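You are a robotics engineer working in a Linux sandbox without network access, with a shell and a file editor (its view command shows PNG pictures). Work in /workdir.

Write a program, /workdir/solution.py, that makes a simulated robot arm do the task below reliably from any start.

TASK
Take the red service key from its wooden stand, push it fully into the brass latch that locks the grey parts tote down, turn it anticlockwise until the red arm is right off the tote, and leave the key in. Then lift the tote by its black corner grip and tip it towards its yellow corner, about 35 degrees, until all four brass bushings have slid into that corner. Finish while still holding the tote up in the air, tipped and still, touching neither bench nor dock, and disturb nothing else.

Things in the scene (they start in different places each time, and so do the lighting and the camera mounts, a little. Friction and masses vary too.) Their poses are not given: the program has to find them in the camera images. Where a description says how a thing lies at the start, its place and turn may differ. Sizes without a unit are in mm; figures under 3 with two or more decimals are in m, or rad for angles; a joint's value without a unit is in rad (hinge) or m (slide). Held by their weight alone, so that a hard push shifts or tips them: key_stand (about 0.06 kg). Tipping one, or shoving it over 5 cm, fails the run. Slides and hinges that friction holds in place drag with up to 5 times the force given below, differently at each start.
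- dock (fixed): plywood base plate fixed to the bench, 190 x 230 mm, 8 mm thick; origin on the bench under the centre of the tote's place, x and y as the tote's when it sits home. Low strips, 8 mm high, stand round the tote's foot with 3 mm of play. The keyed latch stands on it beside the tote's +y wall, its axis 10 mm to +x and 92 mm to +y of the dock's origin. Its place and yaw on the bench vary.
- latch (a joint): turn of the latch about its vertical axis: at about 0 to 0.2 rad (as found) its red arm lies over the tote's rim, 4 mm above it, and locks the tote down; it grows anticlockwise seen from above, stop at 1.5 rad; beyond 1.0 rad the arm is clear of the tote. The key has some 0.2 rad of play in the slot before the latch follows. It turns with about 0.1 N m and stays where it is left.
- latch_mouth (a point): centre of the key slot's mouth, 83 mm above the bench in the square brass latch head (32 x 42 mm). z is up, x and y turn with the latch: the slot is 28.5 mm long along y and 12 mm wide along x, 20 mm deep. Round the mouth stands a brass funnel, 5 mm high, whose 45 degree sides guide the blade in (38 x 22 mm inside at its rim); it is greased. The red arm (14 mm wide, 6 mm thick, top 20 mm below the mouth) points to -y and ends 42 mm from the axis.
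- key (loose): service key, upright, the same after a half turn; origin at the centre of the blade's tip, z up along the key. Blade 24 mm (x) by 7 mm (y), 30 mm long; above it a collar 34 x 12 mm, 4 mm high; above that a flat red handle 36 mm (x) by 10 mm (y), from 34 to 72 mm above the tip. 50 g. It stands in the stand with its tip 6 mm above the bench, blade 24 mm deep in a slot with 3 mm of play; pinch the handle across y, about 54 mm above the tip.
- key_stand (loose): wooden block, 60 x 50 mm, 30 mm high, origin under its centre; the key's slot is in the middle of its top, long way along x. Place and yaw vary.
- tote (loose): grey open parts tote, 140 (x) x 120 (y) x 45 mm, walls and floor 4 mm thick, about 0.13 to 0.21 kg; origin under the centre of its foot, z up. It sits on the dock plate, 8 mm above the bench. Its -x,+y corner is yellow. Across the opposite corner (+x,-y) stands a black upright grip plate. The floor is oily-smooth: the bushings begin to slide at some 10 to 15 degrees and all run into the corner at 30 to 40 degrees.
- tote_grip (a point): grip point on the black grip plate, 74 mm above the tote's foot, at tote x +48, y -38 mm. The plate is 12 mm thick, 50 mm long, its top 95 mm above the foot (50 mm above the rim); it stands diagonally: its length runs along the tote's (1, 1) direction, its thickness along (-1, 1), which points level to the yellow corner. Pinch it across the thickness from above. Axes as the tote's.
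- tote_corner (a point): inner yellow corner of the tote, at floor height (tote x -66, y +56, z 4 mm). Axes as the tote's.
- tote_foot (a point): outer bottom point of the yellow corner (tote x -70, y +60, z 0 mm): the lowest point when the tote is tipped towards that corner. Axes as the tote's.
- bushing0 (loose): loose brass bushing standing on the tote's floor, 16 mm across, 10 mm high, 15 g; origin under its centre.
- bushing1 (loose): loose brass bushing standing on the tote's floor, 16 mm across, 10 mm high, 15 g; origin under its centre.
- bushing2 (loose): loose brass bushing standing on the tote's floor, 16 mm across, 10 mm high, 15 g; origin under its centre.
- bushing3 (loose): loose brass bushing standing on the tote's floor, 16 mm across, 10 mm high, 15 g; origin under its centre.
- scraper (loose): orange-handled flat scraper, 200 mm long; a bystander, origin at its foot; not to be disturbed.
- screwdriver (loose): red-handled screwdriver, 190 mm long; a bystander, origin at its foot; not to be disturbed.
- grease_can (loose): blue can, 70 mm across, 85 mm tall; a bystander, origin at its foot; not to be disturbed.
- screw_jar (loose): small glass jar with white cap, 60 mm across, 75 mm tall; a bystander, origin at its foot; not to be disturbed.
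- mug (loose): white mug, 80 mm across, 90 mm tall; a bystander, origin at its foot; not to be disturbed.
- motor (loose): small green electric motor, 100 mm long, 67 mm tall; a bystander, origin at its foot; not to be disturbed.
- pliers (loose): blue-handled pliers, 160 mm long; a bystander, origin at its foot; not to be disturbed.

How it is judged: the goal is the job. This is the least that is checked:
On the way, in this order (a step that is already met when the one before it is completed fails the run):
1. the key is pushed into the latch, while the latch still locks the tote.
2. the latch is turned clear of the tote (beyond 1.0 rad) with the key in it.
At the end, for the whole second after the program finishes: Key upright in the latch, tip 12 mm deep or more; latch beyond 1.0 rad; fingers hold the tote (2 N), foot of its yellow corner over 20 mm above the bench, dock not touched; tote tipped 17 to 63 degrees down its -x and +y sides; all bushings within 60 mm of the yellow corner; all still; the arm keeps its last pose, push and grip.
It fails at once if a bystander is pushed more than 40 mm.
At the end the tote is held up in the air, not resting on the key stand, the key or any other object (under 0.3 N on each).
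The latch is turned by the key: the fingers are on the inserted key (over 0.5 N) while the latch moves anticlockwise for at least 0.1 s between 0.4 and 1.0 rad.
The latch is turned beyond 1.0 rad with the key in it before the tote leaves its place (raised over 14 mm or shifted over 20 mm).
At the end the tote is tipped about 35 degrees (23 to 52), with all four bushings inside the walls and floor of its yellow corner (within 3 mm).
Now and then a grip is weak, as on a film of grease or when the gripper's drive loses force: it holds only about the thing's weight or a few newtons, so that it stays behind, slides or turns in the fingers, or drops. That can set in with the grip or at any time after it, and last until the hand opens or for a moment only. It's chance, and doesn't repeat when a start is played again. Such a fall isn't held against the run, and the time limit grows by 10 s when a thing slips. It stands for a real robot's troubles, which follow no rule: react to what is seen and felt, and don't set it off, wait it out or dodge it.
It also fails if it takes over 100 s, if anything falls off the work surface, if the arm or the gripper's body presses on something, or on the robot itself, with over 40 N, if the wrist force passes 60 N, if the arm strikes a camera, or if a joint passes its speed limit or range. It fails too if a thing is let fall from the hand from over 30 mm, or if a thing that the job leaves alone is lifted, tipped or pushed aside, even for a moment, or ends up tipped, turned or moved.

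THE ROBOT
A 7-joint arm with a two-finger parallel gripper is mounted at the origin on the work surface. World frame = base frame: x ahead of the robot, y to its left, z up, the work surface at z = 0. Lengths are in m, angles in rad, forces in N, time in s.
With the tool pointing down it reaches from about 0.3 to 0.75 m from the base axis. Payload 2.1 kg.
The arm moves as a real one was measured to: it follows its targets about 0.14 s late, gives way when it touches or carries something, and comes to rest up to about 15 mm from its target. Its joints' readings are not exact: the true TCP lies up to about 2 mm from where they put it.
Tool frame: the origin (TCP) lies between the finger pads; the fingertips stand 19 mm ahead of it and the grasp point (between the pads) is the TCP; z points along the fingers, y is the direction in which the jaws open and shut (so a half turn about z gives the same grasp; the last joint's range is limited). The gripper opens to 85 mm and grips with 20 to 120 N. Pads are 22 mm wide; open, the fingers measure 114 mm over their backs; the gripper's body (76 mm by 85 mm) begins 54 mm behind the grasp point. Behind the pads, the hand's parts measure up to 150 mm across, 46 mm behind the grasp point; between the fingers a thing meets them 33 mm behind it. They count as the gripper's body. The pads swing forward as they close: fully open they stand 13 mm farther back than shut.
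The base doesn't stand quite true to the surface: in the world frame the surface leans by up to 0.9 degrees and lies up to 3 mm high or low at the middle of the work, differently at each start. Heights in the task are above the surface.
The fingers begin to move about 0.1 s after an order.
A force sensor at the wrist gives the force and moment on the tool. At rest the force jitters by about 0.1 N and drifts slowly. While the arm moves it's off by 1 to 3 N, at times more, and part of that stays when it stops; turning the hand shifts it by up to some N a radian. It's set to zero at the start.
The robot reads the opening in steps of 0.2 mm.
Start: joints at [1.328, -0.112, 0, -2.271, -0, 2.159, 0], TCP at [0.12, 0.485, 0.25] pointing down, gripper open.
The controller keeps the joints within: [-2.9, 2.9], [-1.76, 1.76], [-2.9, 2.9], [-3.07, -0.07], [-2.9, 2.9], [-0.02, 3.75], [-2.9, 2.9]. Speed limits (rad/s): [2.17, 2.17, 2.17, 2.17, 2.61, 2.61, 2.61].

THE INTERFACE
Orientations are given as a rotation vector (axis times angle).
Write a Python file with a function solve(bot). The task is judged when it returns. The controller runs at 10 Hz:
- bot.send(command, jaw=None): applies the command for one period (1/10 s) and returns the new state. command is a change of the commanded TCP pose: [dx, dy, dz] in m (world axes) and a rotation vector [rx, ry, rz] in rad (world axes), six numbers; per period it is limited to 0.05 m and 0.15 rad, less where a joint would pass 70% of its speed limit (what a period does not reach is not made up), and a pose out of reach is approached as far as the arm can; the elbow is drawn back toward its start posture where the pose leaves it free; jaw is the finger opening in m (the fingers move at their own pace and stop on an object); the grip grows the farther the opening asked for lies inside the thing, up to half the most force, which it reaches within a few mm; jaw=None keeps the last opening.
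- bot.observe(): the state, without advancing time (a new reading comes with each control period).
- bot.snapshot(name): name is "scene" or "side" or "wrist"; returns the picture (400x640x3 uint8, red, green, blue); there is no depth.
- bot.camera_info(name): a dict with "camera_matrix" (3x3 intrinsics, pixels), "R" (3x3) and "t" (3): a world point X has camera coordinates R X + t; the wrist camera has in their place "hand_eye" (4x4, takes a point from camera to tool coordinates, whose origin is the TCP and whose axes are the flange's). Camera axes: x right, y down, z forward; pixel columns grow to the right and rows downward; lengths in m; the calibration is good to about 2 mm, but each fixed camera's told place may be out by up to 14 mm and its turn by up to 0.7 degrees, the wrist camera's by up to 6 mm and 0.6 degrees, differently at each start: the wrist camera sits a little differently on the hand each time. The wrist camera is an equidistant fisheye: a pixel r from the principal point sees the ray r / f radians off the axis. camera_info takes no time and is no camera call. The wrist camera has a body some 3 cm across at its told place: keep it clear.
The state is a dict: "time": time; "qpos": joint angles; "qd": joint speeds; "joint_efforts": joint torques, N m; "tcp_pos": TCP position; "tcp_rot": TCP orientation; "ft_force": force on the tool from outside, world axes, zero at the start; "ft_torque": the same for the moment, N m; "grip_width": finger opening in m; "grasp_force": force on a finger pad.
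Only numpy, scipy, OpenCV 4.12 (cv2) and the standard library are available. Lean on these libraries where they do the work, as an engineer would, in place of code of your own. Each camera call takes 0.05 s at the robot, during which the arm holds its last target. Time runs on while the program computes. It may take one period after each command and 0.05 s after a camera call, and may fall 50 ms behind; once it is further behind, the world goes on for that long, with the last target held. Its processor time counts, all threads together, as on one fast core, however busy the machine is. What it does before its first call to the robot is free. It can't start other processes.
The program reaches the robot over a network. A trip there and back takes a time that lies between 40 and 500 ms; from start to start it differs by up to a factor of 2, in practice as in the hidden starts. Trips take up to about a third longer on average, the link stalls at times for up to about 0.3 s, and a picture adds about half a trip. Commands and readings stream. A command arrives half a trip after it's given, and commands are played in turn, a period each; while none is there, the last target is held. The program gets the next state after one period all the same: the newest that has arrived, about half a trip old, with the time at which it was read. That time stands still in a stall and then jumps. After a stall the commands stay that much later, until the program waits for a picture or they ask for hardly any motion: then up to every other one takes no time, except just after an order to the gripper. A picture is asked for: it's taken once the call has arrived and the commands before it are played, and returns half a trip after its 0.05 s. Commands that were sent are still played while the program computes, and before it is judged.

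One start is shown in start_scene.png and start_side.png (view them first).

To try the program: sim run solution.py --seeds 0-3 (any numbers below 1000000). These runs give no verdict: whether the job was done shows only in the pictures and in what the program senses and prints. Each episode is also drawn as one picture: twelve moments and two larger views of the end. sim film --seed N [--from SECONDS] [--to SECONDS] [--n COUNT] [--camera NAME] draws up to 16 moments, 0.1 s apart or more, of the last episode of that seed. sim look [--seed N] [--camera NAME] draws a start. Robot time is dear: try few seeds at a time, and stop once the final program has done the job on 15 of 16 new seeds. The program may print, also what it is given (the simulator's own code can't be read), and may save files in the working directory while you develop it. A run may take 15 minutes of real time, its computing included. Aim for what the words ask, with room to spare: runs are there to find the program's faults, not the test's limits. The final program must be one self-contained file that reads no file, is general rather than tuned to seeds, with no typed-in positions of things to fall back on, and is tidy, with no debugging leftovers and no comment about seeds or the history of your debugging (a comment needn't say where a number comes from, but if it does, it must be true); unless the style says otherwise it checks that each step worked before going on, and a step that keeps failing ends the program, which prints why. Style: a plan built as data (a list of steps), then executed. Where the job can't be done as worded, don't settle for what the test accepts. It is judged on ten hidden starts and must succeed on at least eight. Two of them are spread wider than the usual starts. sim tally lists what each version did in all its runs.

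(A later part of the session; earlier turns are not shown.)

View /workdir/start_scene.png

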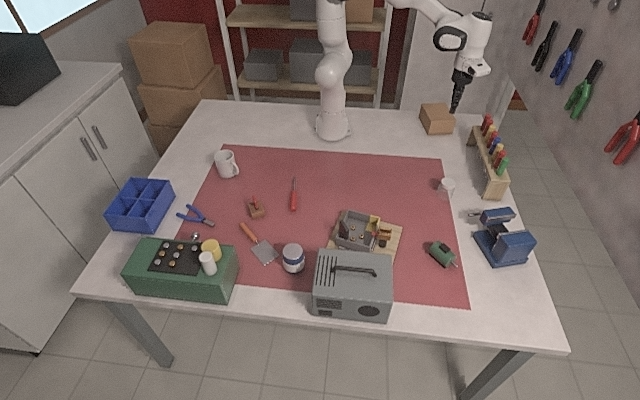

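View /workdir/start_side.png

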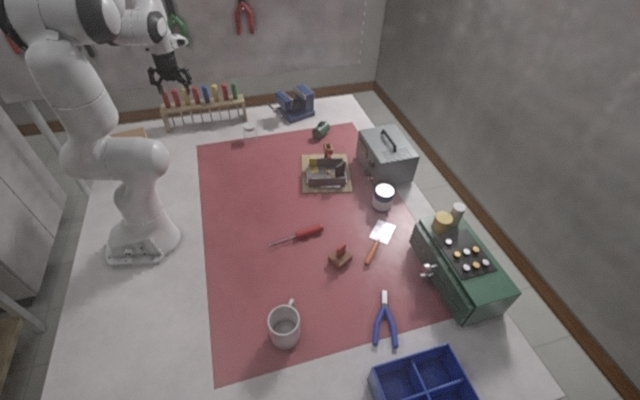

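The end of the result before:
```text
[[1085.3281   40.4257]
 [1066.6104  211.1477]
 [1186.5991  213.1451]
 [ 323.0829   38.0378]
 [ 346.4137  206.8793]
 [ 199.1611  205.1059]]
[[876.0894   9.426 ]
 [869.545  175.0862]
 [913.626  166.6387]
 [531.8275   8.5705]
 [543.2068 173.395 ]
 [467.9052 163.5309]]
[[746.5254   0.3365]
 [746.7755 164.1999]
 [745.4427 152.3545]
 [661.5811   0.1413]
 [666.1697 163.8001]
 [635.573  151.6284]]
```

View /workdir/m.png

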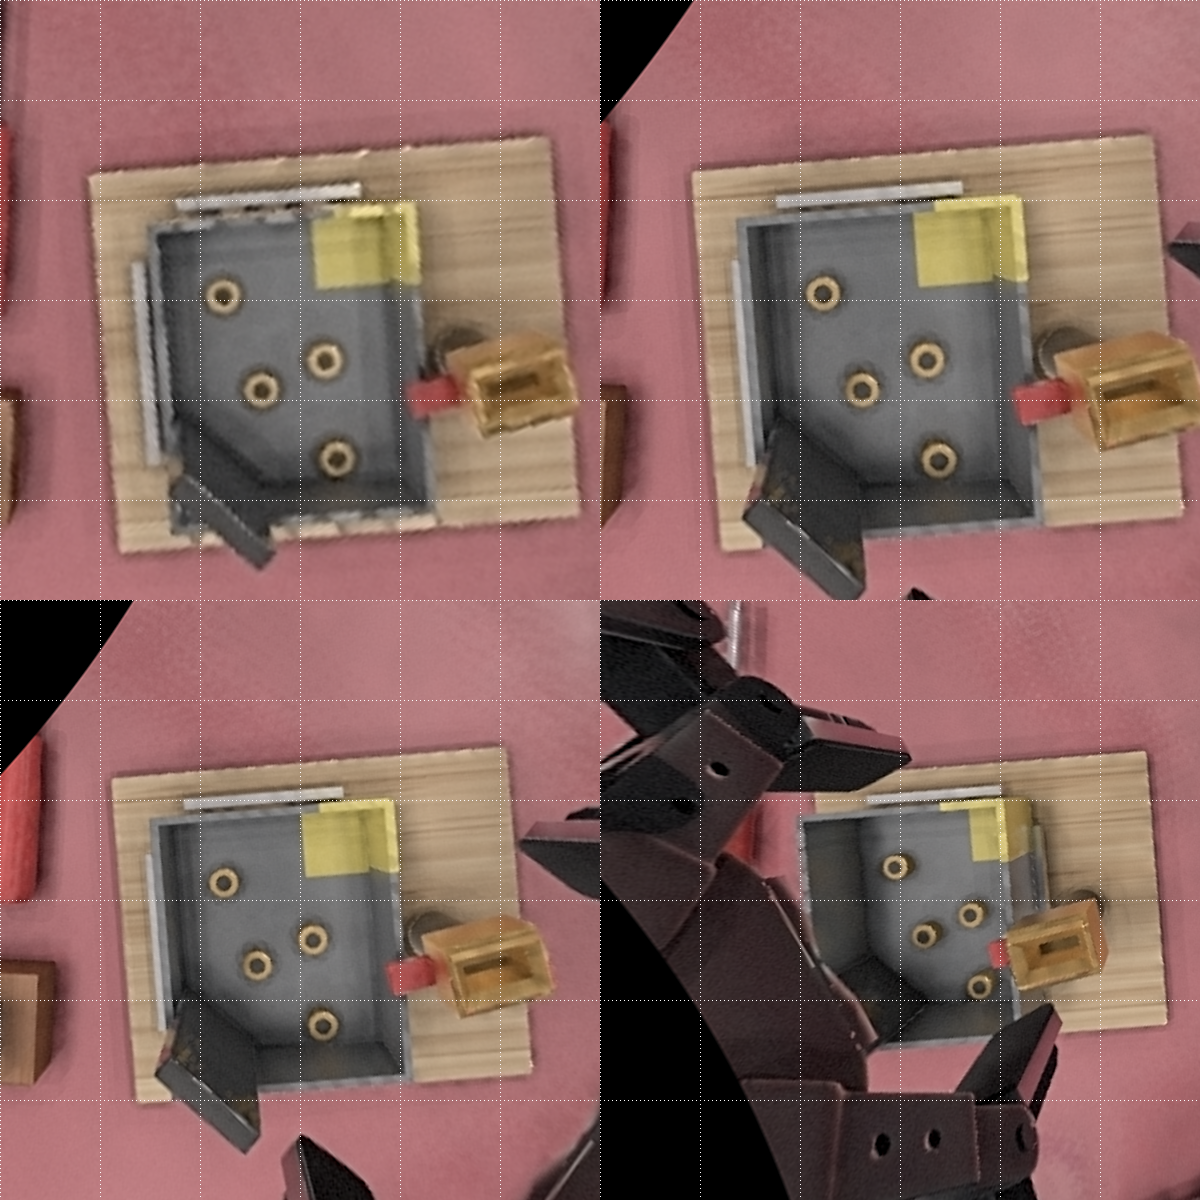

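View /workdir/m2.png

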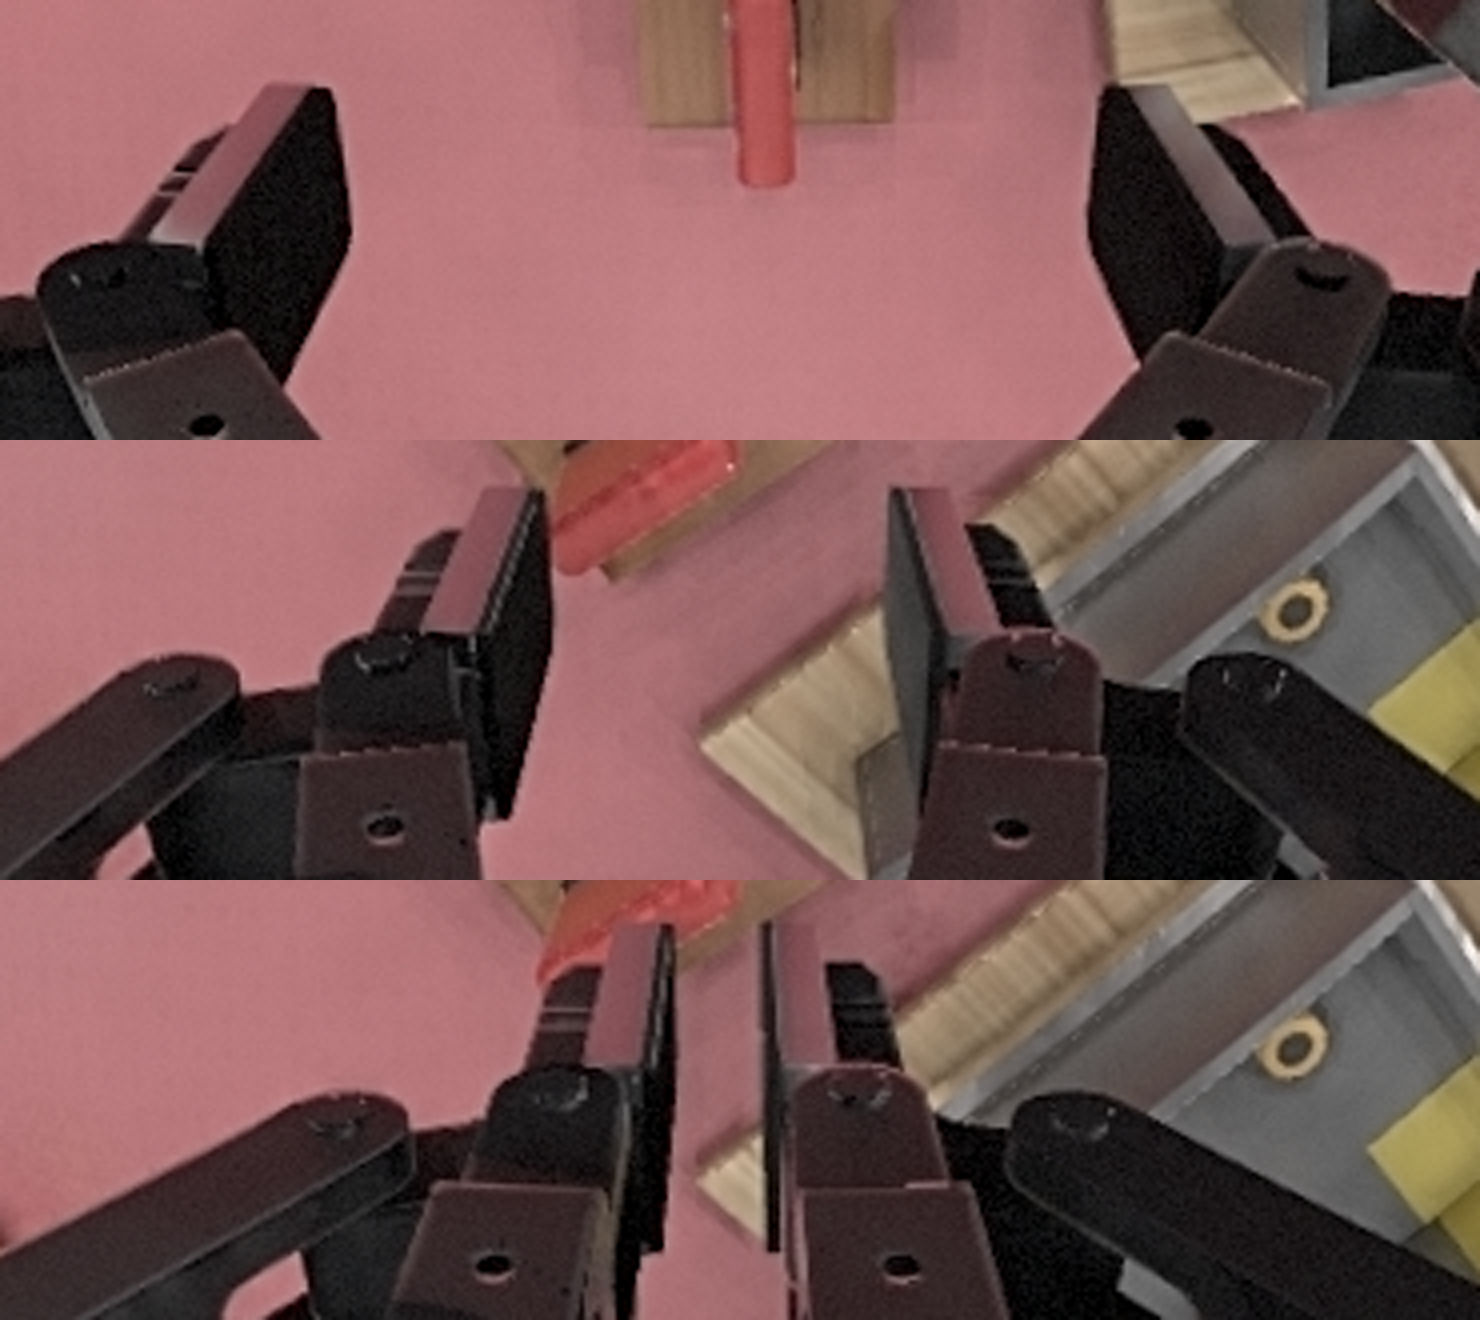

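```bash
cd /workdir; cat > vis.py <<'E'
import itertools
from dataclasses import dataclass, field

import cv2
import numpy as np
from scipy.optimize import least_squares
from scipy.spatial.transform import Rotation

MM = 1e-3


# ---------------------------------------------------------------- poses

def pose(xyz=(0, 0, 0), rotvec=(0, 0, 0)):
    T = np.eye(4)
    T[:3, :3] = cv2.Rodrigues(np.array(rotvec, float))[0]
    T[:3, 3] = xyz
    return T


def turn(axis, angle):
    return pose(rotvec=np.eye(3)["xyz".index(axis)] * angle)


def apply(T, points):
    return points @ T[:3, :3].T + T[:3, 3]


def yaw_of(T):
    return np.arctan2(T[1, 0], T[0, 0])


inv = np.linalg.inv

# ---------------------------------------------------------------- what things look like

# Typical CIELAB colours. Outlines against "other" are not used.
COLOURS = {"mat": (55, 30, 8), "plywood": (68, 4, 23), "wood": (46, 14, 26), "red": (47, 50, 25),
           "brass": (55, 11, 42), "yellow": (72, -7, 48), "grey": (45, 0, -1), "black": (18, 1, 0),
           "other": (40, 0, 0)}
MATERIAL = {name: i for i, name in enumerate(COLOURS)}
LAB_WEIGHT = np.float32([0.4, 1, 1])
PALETTE = np.float32(list(COLOURS.values())) * LAB_WEIGHT
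EDGE_STEP = 4 * MM


class Box:
    """A one-coloured block of a body, given by its extent in mm."""

    def __init__(self, material, x, y, z, frame=np.eye(4)):
        extent = np.array([x, y, z]) * MM
        self.material = MATERIAL[material]
        self.half = np.ptp(extent, axis=1) / 2
        self.frame = frame @ pose(extent.mean(axis=1))
        points, tangents = [], []
        for axis in range(3):
            count = int(np.clip(2 * self.half[axis] / EDGE_STEP, 2, 24))
            along = (np.arange(count) + 0.5) / count * 2 - 1
            for a, b, t in itertools.product((-1, 1), (-1, 1), along):
                points.append(np.roll([t, a, b], axis) * self.half)
                tangents.append(np.eye(3)[axis])
        self.points = apply(self.frame, np.array(points))
        self.tangents = np.array(tangents) @ self.frame[:3, :3].T


GRIP = pose(np.array([48, -38, 74]) * MM) @ turn("z", np.pi / 4)
SHAPES = {
    "plate": [Box("plywood", (-95, 95), (-90, 140), (0, 8))],
    "dock": [
             Box("other", (-80, -73), (-47, 47), (8, 16)), Box("other", (73, 80), (-47, 47), (8, 16)),
             Box("other", (-52, 52), (-70, -63), (8, 16)), Box("other", (-52, 52), (63, 70), (8, 16)),
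             Box("other", (-5, 25), (77, 107), (8, 54))],
    "latch": [Box("brass", (-16, 16), (-21, 21), (-26, 0)), Box("brass", (-12, 12), (-20, 20), (0, 5)),
              Box("red", (-7, 7), (-42, -21), (-26, -20))],
    "tote": [Box("grey", (-28, 70), (-60, 60), (0, 4)), Box("grey", (-70, -28), (-60, 18), (0, 4)),
             Box("grey", (-70, 70), (-60, -56), (0, 45)), Box("grey", (66, 70), (-60, 60), (0, 45)),
             Box("grey", (-28, 70), (56, 60), (0, 45)), Box("grey", (-70, -66), (-60, 18), (0, 45)),
             Box("yellow", (-70, -28), (18, 60), (0, 4)), Box("yellow", (-70, -28), (56, 60), (0, 45)),
             Box("yellow", (-70, -66), (18, 60), (0, 45)),
             Box("black", (-25, 25), (-6, 6), (-70, 21), GRIP)],
    "stand": [Box("wood", (-30, 30), (-25, 25), (0, 30))],
    "key": [Box("red", (-18, 18), (-5, 5), (34, 72)), Box("other", (-17, 17), (-6, 6), (30, 34)),
            Box("other", (-12, 12), (-3.5, 3.5), (0, 30))],
    "finger": [Box("black", (-10, 11), (0, 1), (-37, 0)), Box("other", (-12, 10), (1, 14), (-37, 1)),
               Box("other", (-19, 19), (2, 45), (-70, -33))],
    "tool": [Box("other", (-34, 40), (-75, 75), (-100, -54))],
}


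@dataclass
class Body:
    """A rigid thing: pose = parent * base * offset, the offset known to within `slack`."""
    parent: str
    base: np.ndarray
    slack: tuple = (0,) * 6
    offset: np.ndarray = field(default_factory=lambda: np.zeros(6))

    def local(self):
        return self.base @ pose(self.offset[:3], self.offset[3:])


class View:
    """One wrist picture with the hand's pose and opening at that moment."""

    def __init__(self, image, tool, opening):
        self.lab = cv2.cvtColor(image.astype(np.float32) / 255, cv2.COLOR_RGB2Lab) * LAB_WEIGHT
        self.tool, self.opening = tool, opening

    def colours(self, pixels):
        return cv2.remap(self.lab, pixels.astype(np.float32), None, cv2.INTER_LINEAR,
                         borderMode=cv2.BORDER_REPLICATE)

    def shows(self, pixels, margin=0):
        size = np.array(self.lab.shape[1::-1])
        return np.all((pixels >= margin) & (pixels < size - margin), axis=-1)


class Scene:
    """Box models of the things, placed by matching their outlines to wrist pictures."""

    def __init__(self, camera):
        self.K = np.array(camera["camera_matrix"], float)
        self.bodies = {
            "camera": Body("tool", np.array(camera["hand_eye"]), (3 * MM,) * 3 + (0.006,) * 3),
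            "bench": Body("world", pose((0.5, 0, 0)), (0, 0, 2 * MM, 0.009, 0.009, 0)),
        }

    def pose(self, name, view=None):
        if name == "world":
            return np.eye(4)
        if name == "tool":
            return view.tool
        if name in ("left", "right"):
            tip = np.interp(view.opening, (0, 0.04, 0.06, 0.085), (19 * MM, 16.5 * MM, 13 * MM, 6 * MM))
            side = np.diag([1, 1 if name == "left" else -1, 1, 1])
            return view.tool @ side @ pose((0, view.opening / 2, tip))
        body = self.bodies[name]
        return self.pose(body.parent, view) @ body.local()

    def shapes(self):
        found = [(name, SHAPES[name]) for name in ("tool", *self.bodies) if name in SHAPES]
        return found + [("left", SHAPES["finger"]), ("right", SHAPES["finger"])]

    def project(self, view, name, points):
        seen = apply(inv(self.pose("camera", view)) @ self.pose(name, view), points)
        pixels, _ = cv2.fisheye.projectPoints(seen.reshape(1, -1, 3), np.zeros(3), np.zeros(3),
                                              self.K, np.zeros(4))
        return np.where(seen[..., 2:] > 0, pixels.reshape(*points.shape[:-1], 2), -1e4)

    def rays(self, view, pixels):
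        camera = self.pose("camera", view)
        flat = cv2.fisheye.undistortPoints(np.float64(pixels).reshape(1, -1, 2), self.K, np.zeros(4))[0]
        rays = np.c_[flat, np.ones(len(flat))] @ camera[:3, :3].T
        return camera[:3, 3], rays / np.linalg.norm(rays, axis=1, keepdims=True)

    def render(self, view, pixels):
        """The material and distance that the model predicts at each pixel."""
        eye, rays = self.rays(view, pixels)
        rays = rays.T.astype(np.float32)
        material = np.full(len(pixels), MATERIAL["mat"])
        depth = np.full(len(pixels), np.inf, np.float32)
        for name, boxes in self.shapes():
            body = self.pose(name, view)
            for box in boxes:
                T = inv(body @ box.frame)
                slope = 1 / (np.float32(T[:3, :3]) @ rays + np.float32(1e-9))
                middle = -np.float32(apply(T, eye))[:, None] * slope
                spread = np.float32(box.half)[:, None] * np.abs(slope)
                enter, leave = (middle - spread).max(axis=0), (middle + spread).min(axis=0)
                hit = (enter > 0) & (enter < leave) & (enter < depth)
                material[hit], depth[hit] = box.material, enter[hit]
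        return material, depth

    def outline(self, view, name):
        """Points on a body's edges where the colour changes, with image normals and colour steps."""
        boxes = [box for box in dict(self.shapes())[name] if box.material != MATERIAL["other"]]
        points = np.vstack([box.points for box in boxes])
        own = np.concatenate([[box.material] * len(box.points) for box in boxes])
        pixels = self.project(view, name, points)
        along = self.project(view, name, points + np.vstack([box.tangents for box in boxes]) * MM) - pixels
        normals = along[:, ::-1] * (1, -1) / (np.linalg.norm(along, axis=1, keepdims=True) + 1e-9)
        material, depth = self.render(view, np.vstack([pixels - 0.7 * normals, pixels, pixels + 0.7 * normals]))
        before, _, after = material.reshape(3, -1)
        distance = np.linalg.norm(apply(self.pose(name, view), points) - self.pose("camera", view)[:3, 3], axis=1)
        keep = (view.shows(pixels, 4) & (depth.reshape(3, -1)[1] > distance - 0.5 * MM) & (before != after)
                & ((before == own) | (after == own))
                & (before != MATERIAL["other"]) & (after != MATERIAL["other"]))
        return points[keep], pixels[keep], normals[keep], PALETTE[after[keep]] - PALETTE[before[keep]]

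    def match(self, view, name, reach):
        """Look up to `reach` pixels across the outline for the expected colour steps."""
        points, pixels, normals, steps = self.outline(view, name)
        if not len(points):
            return points, pixels, normals, 0
        shifts = np.arange(-reach - 2, reach + 2.25, 0.5)
        along = normals[:, ::-1] * (1, -1)
        lines = pixels[:, None] + shifts[:, None] * normals[:, None]
        colours = np.mean([view.colours(lines + k * along[:, None]) for k in (-1.5, 0, 1.5)], axis=0)
        signal = np.einsum("nsc,nc->ns", colours, steps) / np.sum(steps ** 2, axis=1, keepdims=True)
        rise = cv2.Sobel(cv2.GaussianBlur(signal, (5, 1), 1.2), -1, 1, 0, ksize=1)
        best = 4 + np.argmax((rise * (1 - 0.3 * (shifts / reach) ** 2))[:, 4:-4], axis=1)
        rows = np.arange(len(best))
        low, top, high = (rise[rows, best + k] for k in (-1, 0, 1))
        shift = shifts[best] + np.clip(0.25 * (high - low) / np.maximum(2 * top - low - high, 1e-6), -0.5, 0.5)
        found = signal[rows, best + 4] - signal[rows, best - 4] > 0.3
        return points[found], (pixels + shift[:, None] * normals)[found], normals[found], len(points)

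    def fit(self, views, seen, free, reaches=(10, 5, 3)):
        """Adjust the `free` bodies so that the outlines of those `seen` lie on the pictures'.

        Returns for each body seen the share of its outline that was found in place.
        """
        bodies = [self.bodies[name] for name in free]
        slack = np.concatenate([body.slack for body in bodies])
        loose = slack > 0

        def misses(view, name, points, pixels, normals, _):
            return np.sum((self.project(view, name, points) - pixels) * normals, axis=1)

        def residuals(x):
            offsets = np.zeros(len(slack))
            offsets[loose] = x * slack[loose]
            for body, offset in zip(bodies, offsets.reshape(-1, 6)):
                body.offset = offset
            miss = np.concatenate([misses(*m) for m in matches if len(m[2])] + [[]]) / (reach / 4)
            return np.r_[0.5 * np.sign(miss) * np.sqrt(np.log1p(miss ** 2)), x]

        x = np.concatenate([body.offset for body in bodies])[loose] / slack[loose]
        for reach in reaches:
            matches = [(view, name, *self.match(view, name, reach)) for view in views for name in seen]
            x = least_squares(residuals, x, max_nfev=5, method="trf", x_scale="jac").x
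            residuals(x)
        hits, expected = dict.fromkeys(seen, 0), dict.fromkeys(seen, 0)
        for m in matches:
            hits[m[1]] += np.sum(np.abs(misses(*m)) < 1.5) if len(m[2]) else 0
            expected[m[1]] += m[-1]
        return {name: hits[name] / max(expected[name], 8) for name in seen}
E
cat > t1.py <<'E'
from vis import *
import pickle,time
np.set_printoptions(precision=4,suppress=True,linewidth=200)
info,log,shots=pickle.load(open('data/p1.pkl','rb'))
V=[View(im,pose(s['tcp_pos'],s['tcp_rot']),s['grip_width']) for n,im,s in shots[2:7]]
sc=Scene(info['wrist']);B=sc.bodies
P=(.05,.05,0,0,0,.5)
B['dock']=Body('bench',pose((0.012,0.035,0),(0,0,-0.34)),P)
B['plate']=Body('dock',np.eye(4),(.01,.01,0,0,0,0))
B['latch']=Body('dock',pose((.01,.092,.083),(0,0,.1)),(0,0,0,0,0,.1))
B['tote']=Body('dock',pose((0,0,.008)),(.002,.002,0,0,0,.02))
B['stand']=Body('bench',pose((-0.015,-0.137,0),(0,0,-0.5)),P)
B['key']=Body('stand',pose((0,0,.006)),(.002,.002,0,.02,.02,.1))
def draw(sc,v,im,names,z=2):
    o=cv2.resize(im[...,::-1],None,fx=z,fy=z,interpolation=cv2.INTER_CUBIC)
    for n in names:
        p,px,nm,st=sc.outline(v,n)
        for q in px: cv2.circle(o,tuple(np.int32(((q+.5)*z-.5)*16)),20,(255,0,0),-1,cv2.LINE_AA,4)
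        for q in sc.match(v,n,3)[1]: cv2.circle(o,tuple(np.int32(((q+.5)*z-.5)*16)),14,(0,255,0),-1,cv2.LINE_AA,4)
    return o
names=['plate','latch','tote','stand','key','left','right']
t=time.time()
print(sc.fit(V[:1],['plate','tote','stand'],['dock','stand'],(16,8,4)),time.time()-t)
print(sc.fit(V,names,list(B),(16,10,5,3,3)),time.time()-t)
for n,b in B.items():print(n,b.offset)
o=[draw(sc,v,s[1],names) for v,s in zip(V,shots[2:])]
cv2.imwrite('m.png',np.vstack([np.hstack([o[0][:,240:1040],o[1][:,160:960]]),np.hstack([o[2][:,240:1040],o[3][:,380:1180]])]))
E
OMP_NUM_THREADS=1 python3 t1.py
```

View /workdir/m.png

```text
{'plate': np.float64(1.0), 'tote': np.float64(0.4236842105263158), 'stand': np.float64(0.9538461538461539)} 0.19039678573608398
{'plate': np.float64(0.982089552238806), 'latch': np.float64(0.7218934911242604), 'tote': np.float64(0.42605288932419194), 'stand': np.float64(0.8508064516129032), 'key': np.float64(0.6846846846846847), 'left': np.float64(0.9444444444444444), 'right': np.float64(0.8421052631578947)} 7.432505130767822
camera [-0.0016 -0.004   0.0013  0.0002  0.0037 -0.0015]
bench [0.     0.     0.0004 0.0122 0.0113 0.    ]
dock [ 0.0142 -0.0058  0.      0.      0.      0.003 ]
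plate [0.0007 0.0029 0.     0.     0.     0.    ]
latch [0.     0.     0.     0.     0.     0.0672]
tote [ 0.      0.0016  0.      0.      0.     -0.0057]
stand [0.0187 0.0103 0.     0.     0.     0.0407]
key [ 0.0003 -0.0006  0.     -0.0027  0.003  -0.0681]
```

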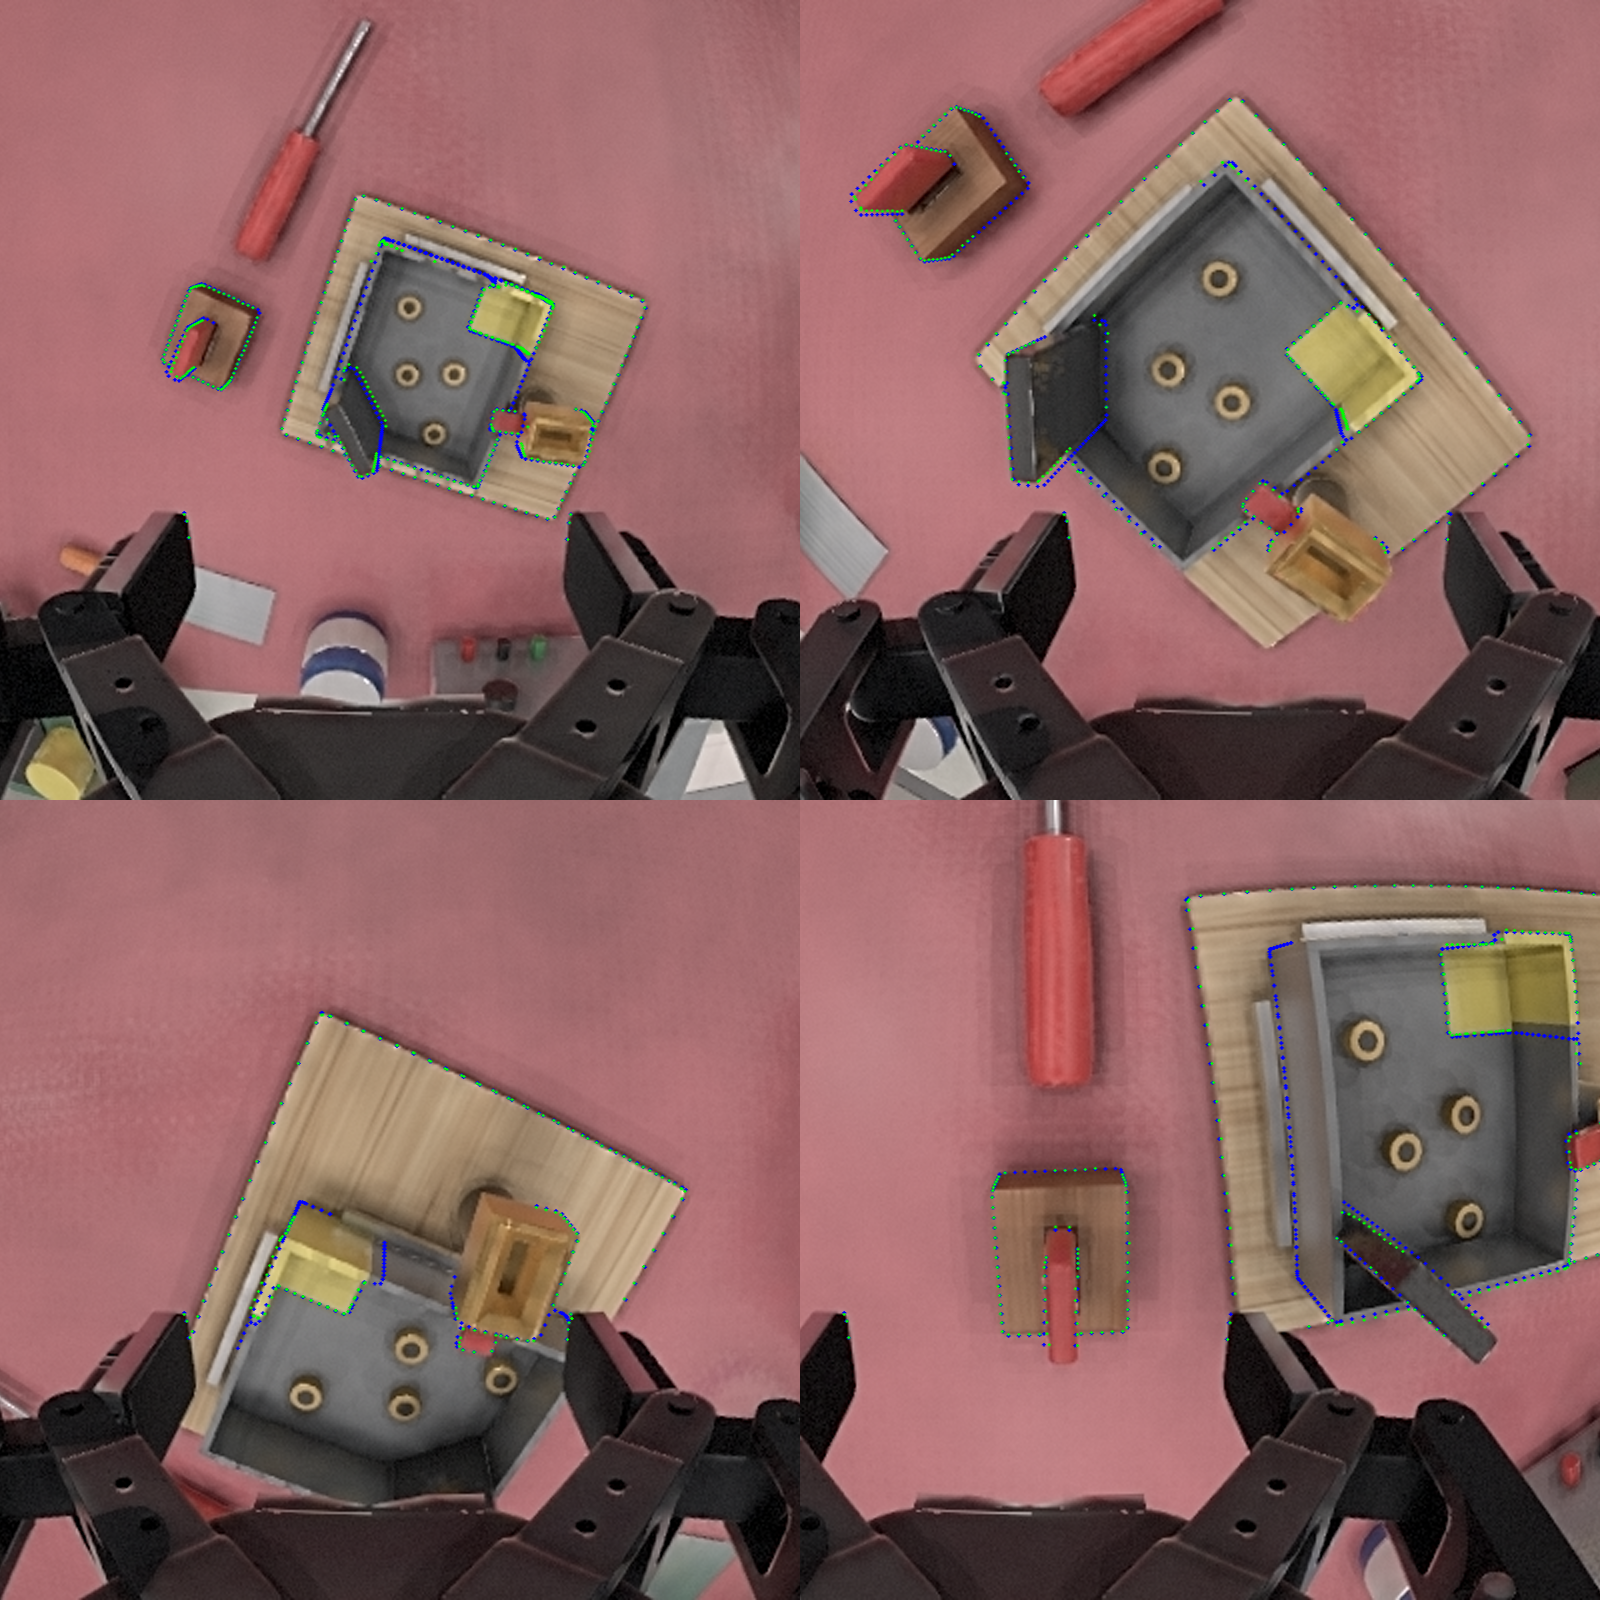

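```bash
cd /workdir; python3 - <<'E'
s=open('vis.py').read()
s=s.replace('''    "plate": [Box("plywood", (-95, 95), (-90, 140), (0, 8))],
''','''    "plate": [Box("plywood", (-95, 95), (-90, 140), (0, 8))],
''')
s=s.replace('Box("other", (-5, 25), (77, 107), (8, 54))]','Box("other", (-3, 23), (79, 105), (8, 16))]')
s=s.replace('Box("grey", (-28, 70), (56, 60), (0, 45)), Box("grey", (-70, -66), (-60, 18), (0, 45))','Box("grey", (-31, 70), (56, 60), (0, 45)), Box("grey", (-70, -66), (-60, 21), (0, 45))')
s=s.replace('Box("yellow", (-70, -28), (56, 60), (0, 45))','Box("yellow", (-70, -31), (56, 60), (0, 45))').replace('Box("yellow", (-70, -66), (18, 60), (0, 45))','Box("yellow", (-70, -66), (21, 60), (0, 45))')
s=s.replace('Box("other", (-34, 40), (-75, 75), (-100, -54))','Box("other", (-10, 40), (-75, 75), (-62, -54))')
s=s.replace('Box("other", (-19, 19), (2, 45), (-70, -33))','Box("other", (-17, 17), (3, 45), (-70, -40))')
s=s.replace('Box("other", (-12, 10), (1, 14), (-37, 1))','Box("other", (-12, 9), (1, 14), (-37, 0))')
i=s.index('    def match(')
s=s[:i]+'''    def match(self, view, name, reach):
        """Look up to `reach` pixels across the outline for the expected colour steps."""
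        points, pixels, normals, steps = self.outline(view, name)
        if not len(points):
            return points, pixels, normals, 0
        shifts = np.arange(-reach - 2, reach + 2.25, 0.5)
        along = normals[:, ::-1] * (1, -1)
        lines = pixels[:, None] + shifts[:, None] * normals[:, None]
        colours = np.mean([view.colours(lines + k * along[:, None]) for k in (-1.5, 0, 1.5)], axis=0)
        signal = np.einsum("nsc,nc->ns", colours, steps) / np.sum(steps ** 2, axis=1, keepdims=True)
        rise = cv2.Sobel(cv2.GaussianBlur(signal, (5, 1), 1.2), -1, 1, 0, ksize=1)
        best = 4 + np.argmax((rise * (1 - 0.3 * (shifts / reach) ** 2))[:, 4:-4], axis=1)
        rows = np.arange(len(best))
        low, top, high = (rise[rows, best + k] for k in (-1, 0, 1))
        shift = shifts[best] + np.clip(0.25 * (high - low) / np.maximum(2 * top - low - high, 1e-6), -0.5, 0.5)
        found = signal[rows, best + 4] - signal[rows, best - 4] > 0.3
        return points[found], (pixels + shift[:, None] * normals)[found], normals[found], len(points)

    def in_camera(self, view, name):
        return inv(self.pose("camera", view)) @ self.pose(name, view)

    def constraints(self, view, name, reach):
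        """Rows that, times the body's flattened pose in the camera, give each edge's miss in pixels."""
        points, pixels, normals, expected = self.match(view, name, reach)
        if not len(points):
            return np.zeros((0, 16)), expected
        planes = np.cross(self.rays(pixels), self.rays(pixels + normals[:, ::-1] * (1, -1)))
        distance = np.linalg.norm(apply(self.in_camera(view, name), points), axis=1)
        planes *= (self.K[0, 0] / distance / np.linalg.norm(planes, axis=1))[:, None]
        rows = np.einsum("ni,nj->nij", np.pad(planes, ((0, 0), (0, 1))), np.c_[points, np.ones(len(points))])
        return rows.reshape(-1, 16), expected

    def fit(self, views, seen, free, reaches=(10, 5, 3)):
        """Adjust the `free` bodies so that the outlines of those `seen` lie on the pictures'.

        Returns for each body seen the share of its outline that was found in place.
        """
        bodies = [self.bodies[name] for name in free]
        slack = np.concatenate([body.slack for body in bodies])
        loose = slack > 0
        pairs = list(itertools.product(views, seen))

        def misses():
            return [rows @ self.in_camera(*pair).ravel() for pair, (rows, _) in zip(pairs, matches)]

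        def residuals(x):
            offsets = np.zeros(len(slack))
            offsets[loose] = x * slack[loose]
            for body, offset in zip(bodies, offsets.reshape(-1, 6)):
                body.shift(offset)
            miss = np.concatenate(misses()) / (reach / 4)
            return np.r_[0.5 * np.sign(miss) * np.sqrt(np.log1p(miss ** 2)), x]

        x = np.concatenate([body.offset for body in bodies])[loose] / slack[loose]
        for reach in reaches:
            matches = [self.constraints(*pair, reach) for pair in pairs]
            x = least_squares(residuals, x, max_nfev=5, x_scale="jac").x
            residuals(x)
        hits = np.reshape([np.sum(np.abs(miss) < 1.5) for miss in misses()], (len(views), -1)).sum(axis=0)
        expected = np.reshape([count for _, count in matches], (len(views), -1)).sum(axis=0)
        return dict(zip(seen, hits / np.maximum(expected, 8)))
'''
s=s.replace('''@dataclass
class Body:
    """A rigid thing: pose = parent * base * offset, the offset known to within `slack`."""
    parent: str
    base: np.ndarray
    slack: tuple = (0,) * 6
    offset: np.ndarray = field(default_factory=lambda: np.zeros(6))

    def local(self):
        return self.base @ pose(self.offset[:3], self.offset[3:])
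''','''class Body:
    """A rigid thing: pose = parent * base * offset, the offset expected to be about as small as `slack`."""

    def __init__(self, parent, base, slack=(0,) * 6):
        self.parent, self.base, self.slack = parent, base, slack
        self.offset, self.local = np.zeros(6), base

    def shift(self, offset):
        if np.any(offset != self.offset):
            self.offset, self.local = offset, self.base @ pose(offset[:3], offset[3:])
''').replace('body.local()','body.local')
s=s.replace('''    def rays(self, view, pixels):
        camera = self.pose("camera", view)
        flat = cv2.fisheye.undistortPoints(np.float64(pixels).reshape(1, -1, 2), self.K, np.zeros(4))[0]
        rays = np.c_[flat, np.ones(len(flat))] @ camera[:3, :3].T
        return camera[:3, 3], rays / np.linalg.norm(rays, axis=1, keepdims=True)
''','''    def rays(self, pixels):
        flat = cv2.fisheye.undistortPoints(np.float64(pixels).reshape(1, -1, 2), self.K, np.zeros(4))[0]
        rays = np.c_[flat, np.ones(len(flat))]
        return rays / np.linalg.norm(rays, axis=1, keepdims=True)
''').replace('''        eye, rays = self.rays(view, pixels)
        rays = rays.T.astype(np.float32)
''','''        camera = self.pose("camera", view)
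        eye, rays = camera[:3, 3], np.float32(camera[:3, :3] @ self.rays(pixels).T)
''')
open('vis.py','w').write(s)
E
sed -i 's/^print(sc.fit(V,names.*/import cProfile;cProfile.run("print(sc.fit(V[:4],names,list(B),(16,10,5,3,3)))","prof");import pstats;pstats.Stats("prof").sort_stats("tottime").print_stats(12)/' t1.py
OMP_NUM_THREADS=1 python3 t1.py | cut -c1-220
```

View /workdir/m.png

```text
{'plate': np.float64(1.0), 'tote': np.float64(0.4827586206896552), 'stand': np.float64(0.9538461538461539)} 0.1377556324005127
{'plate': np.float64(0.9971751412429378), 'latch': np.float64(0.7677725118483413), 'tote': np.float64(0.4844606946983547), 'stand': np.float64(0.827027027027027), 'key': np.float64(0.782608695652174), 'left': np.float64(
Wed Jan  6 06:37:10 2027    prof

         1012169 function calls (950915 primitive calls) in 2.813 seconds

   Ordered by: internal time
   List reduced from 255 to 12 due to restriction <12>

   ncalls  tottime  percall  cumtime  percall filename:lineno(function)
101865/40636    0.355    0.000    0.817    0.000 /workdir/vis.py:128(pose)
      140    0.262    0.002    0.545    0.004 /workdir/vis.py:155(render)
     6878    0.187    0.000    0.187    0.000 {Rodrigues}
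      681    0.114    0.000    1.509    0.002 /workdir/vis.py:231(misses)
    19198    0.108    0.000    1.401    0.000 /workdir/vis.py:207(in_camera)
    15555    0.073    0.000    0.073    0.000 {method 'reduce' of 'numpy.ufunc' objects}
      680    0.066    0.000    1.751    0.003 /workdir/vis.py:234(residuals)
     6878    0.059    0.000    0.299    0.000 /workdir/vis.py:14(pose)
      140    0.055    0.000    0.823    0.006 /workdir/vis.py:189(match)


camera [-0.0016 -0.0037  0.0017  0.0011  0.0028 -0.0004]
bench [0.     0.     0.0002 0.0125 0.0124 0.    ]
dock [ 0.0143 -0.0061  0.      0.      0.      0.002 ]
plate [0.0006 0.0029 0.     0.     0.     0.    ]
latch [0.    0.    0.    0.    0.    0.067]
tote [ 0.      0.0017  0.      0.      0.     -0.003 ]
stand [0.0187 0.0099 0.     0.     0.     0.0334]
key [-0.0003  0.0001  0.     -0.0024 -0.0035 -0.0423]
```

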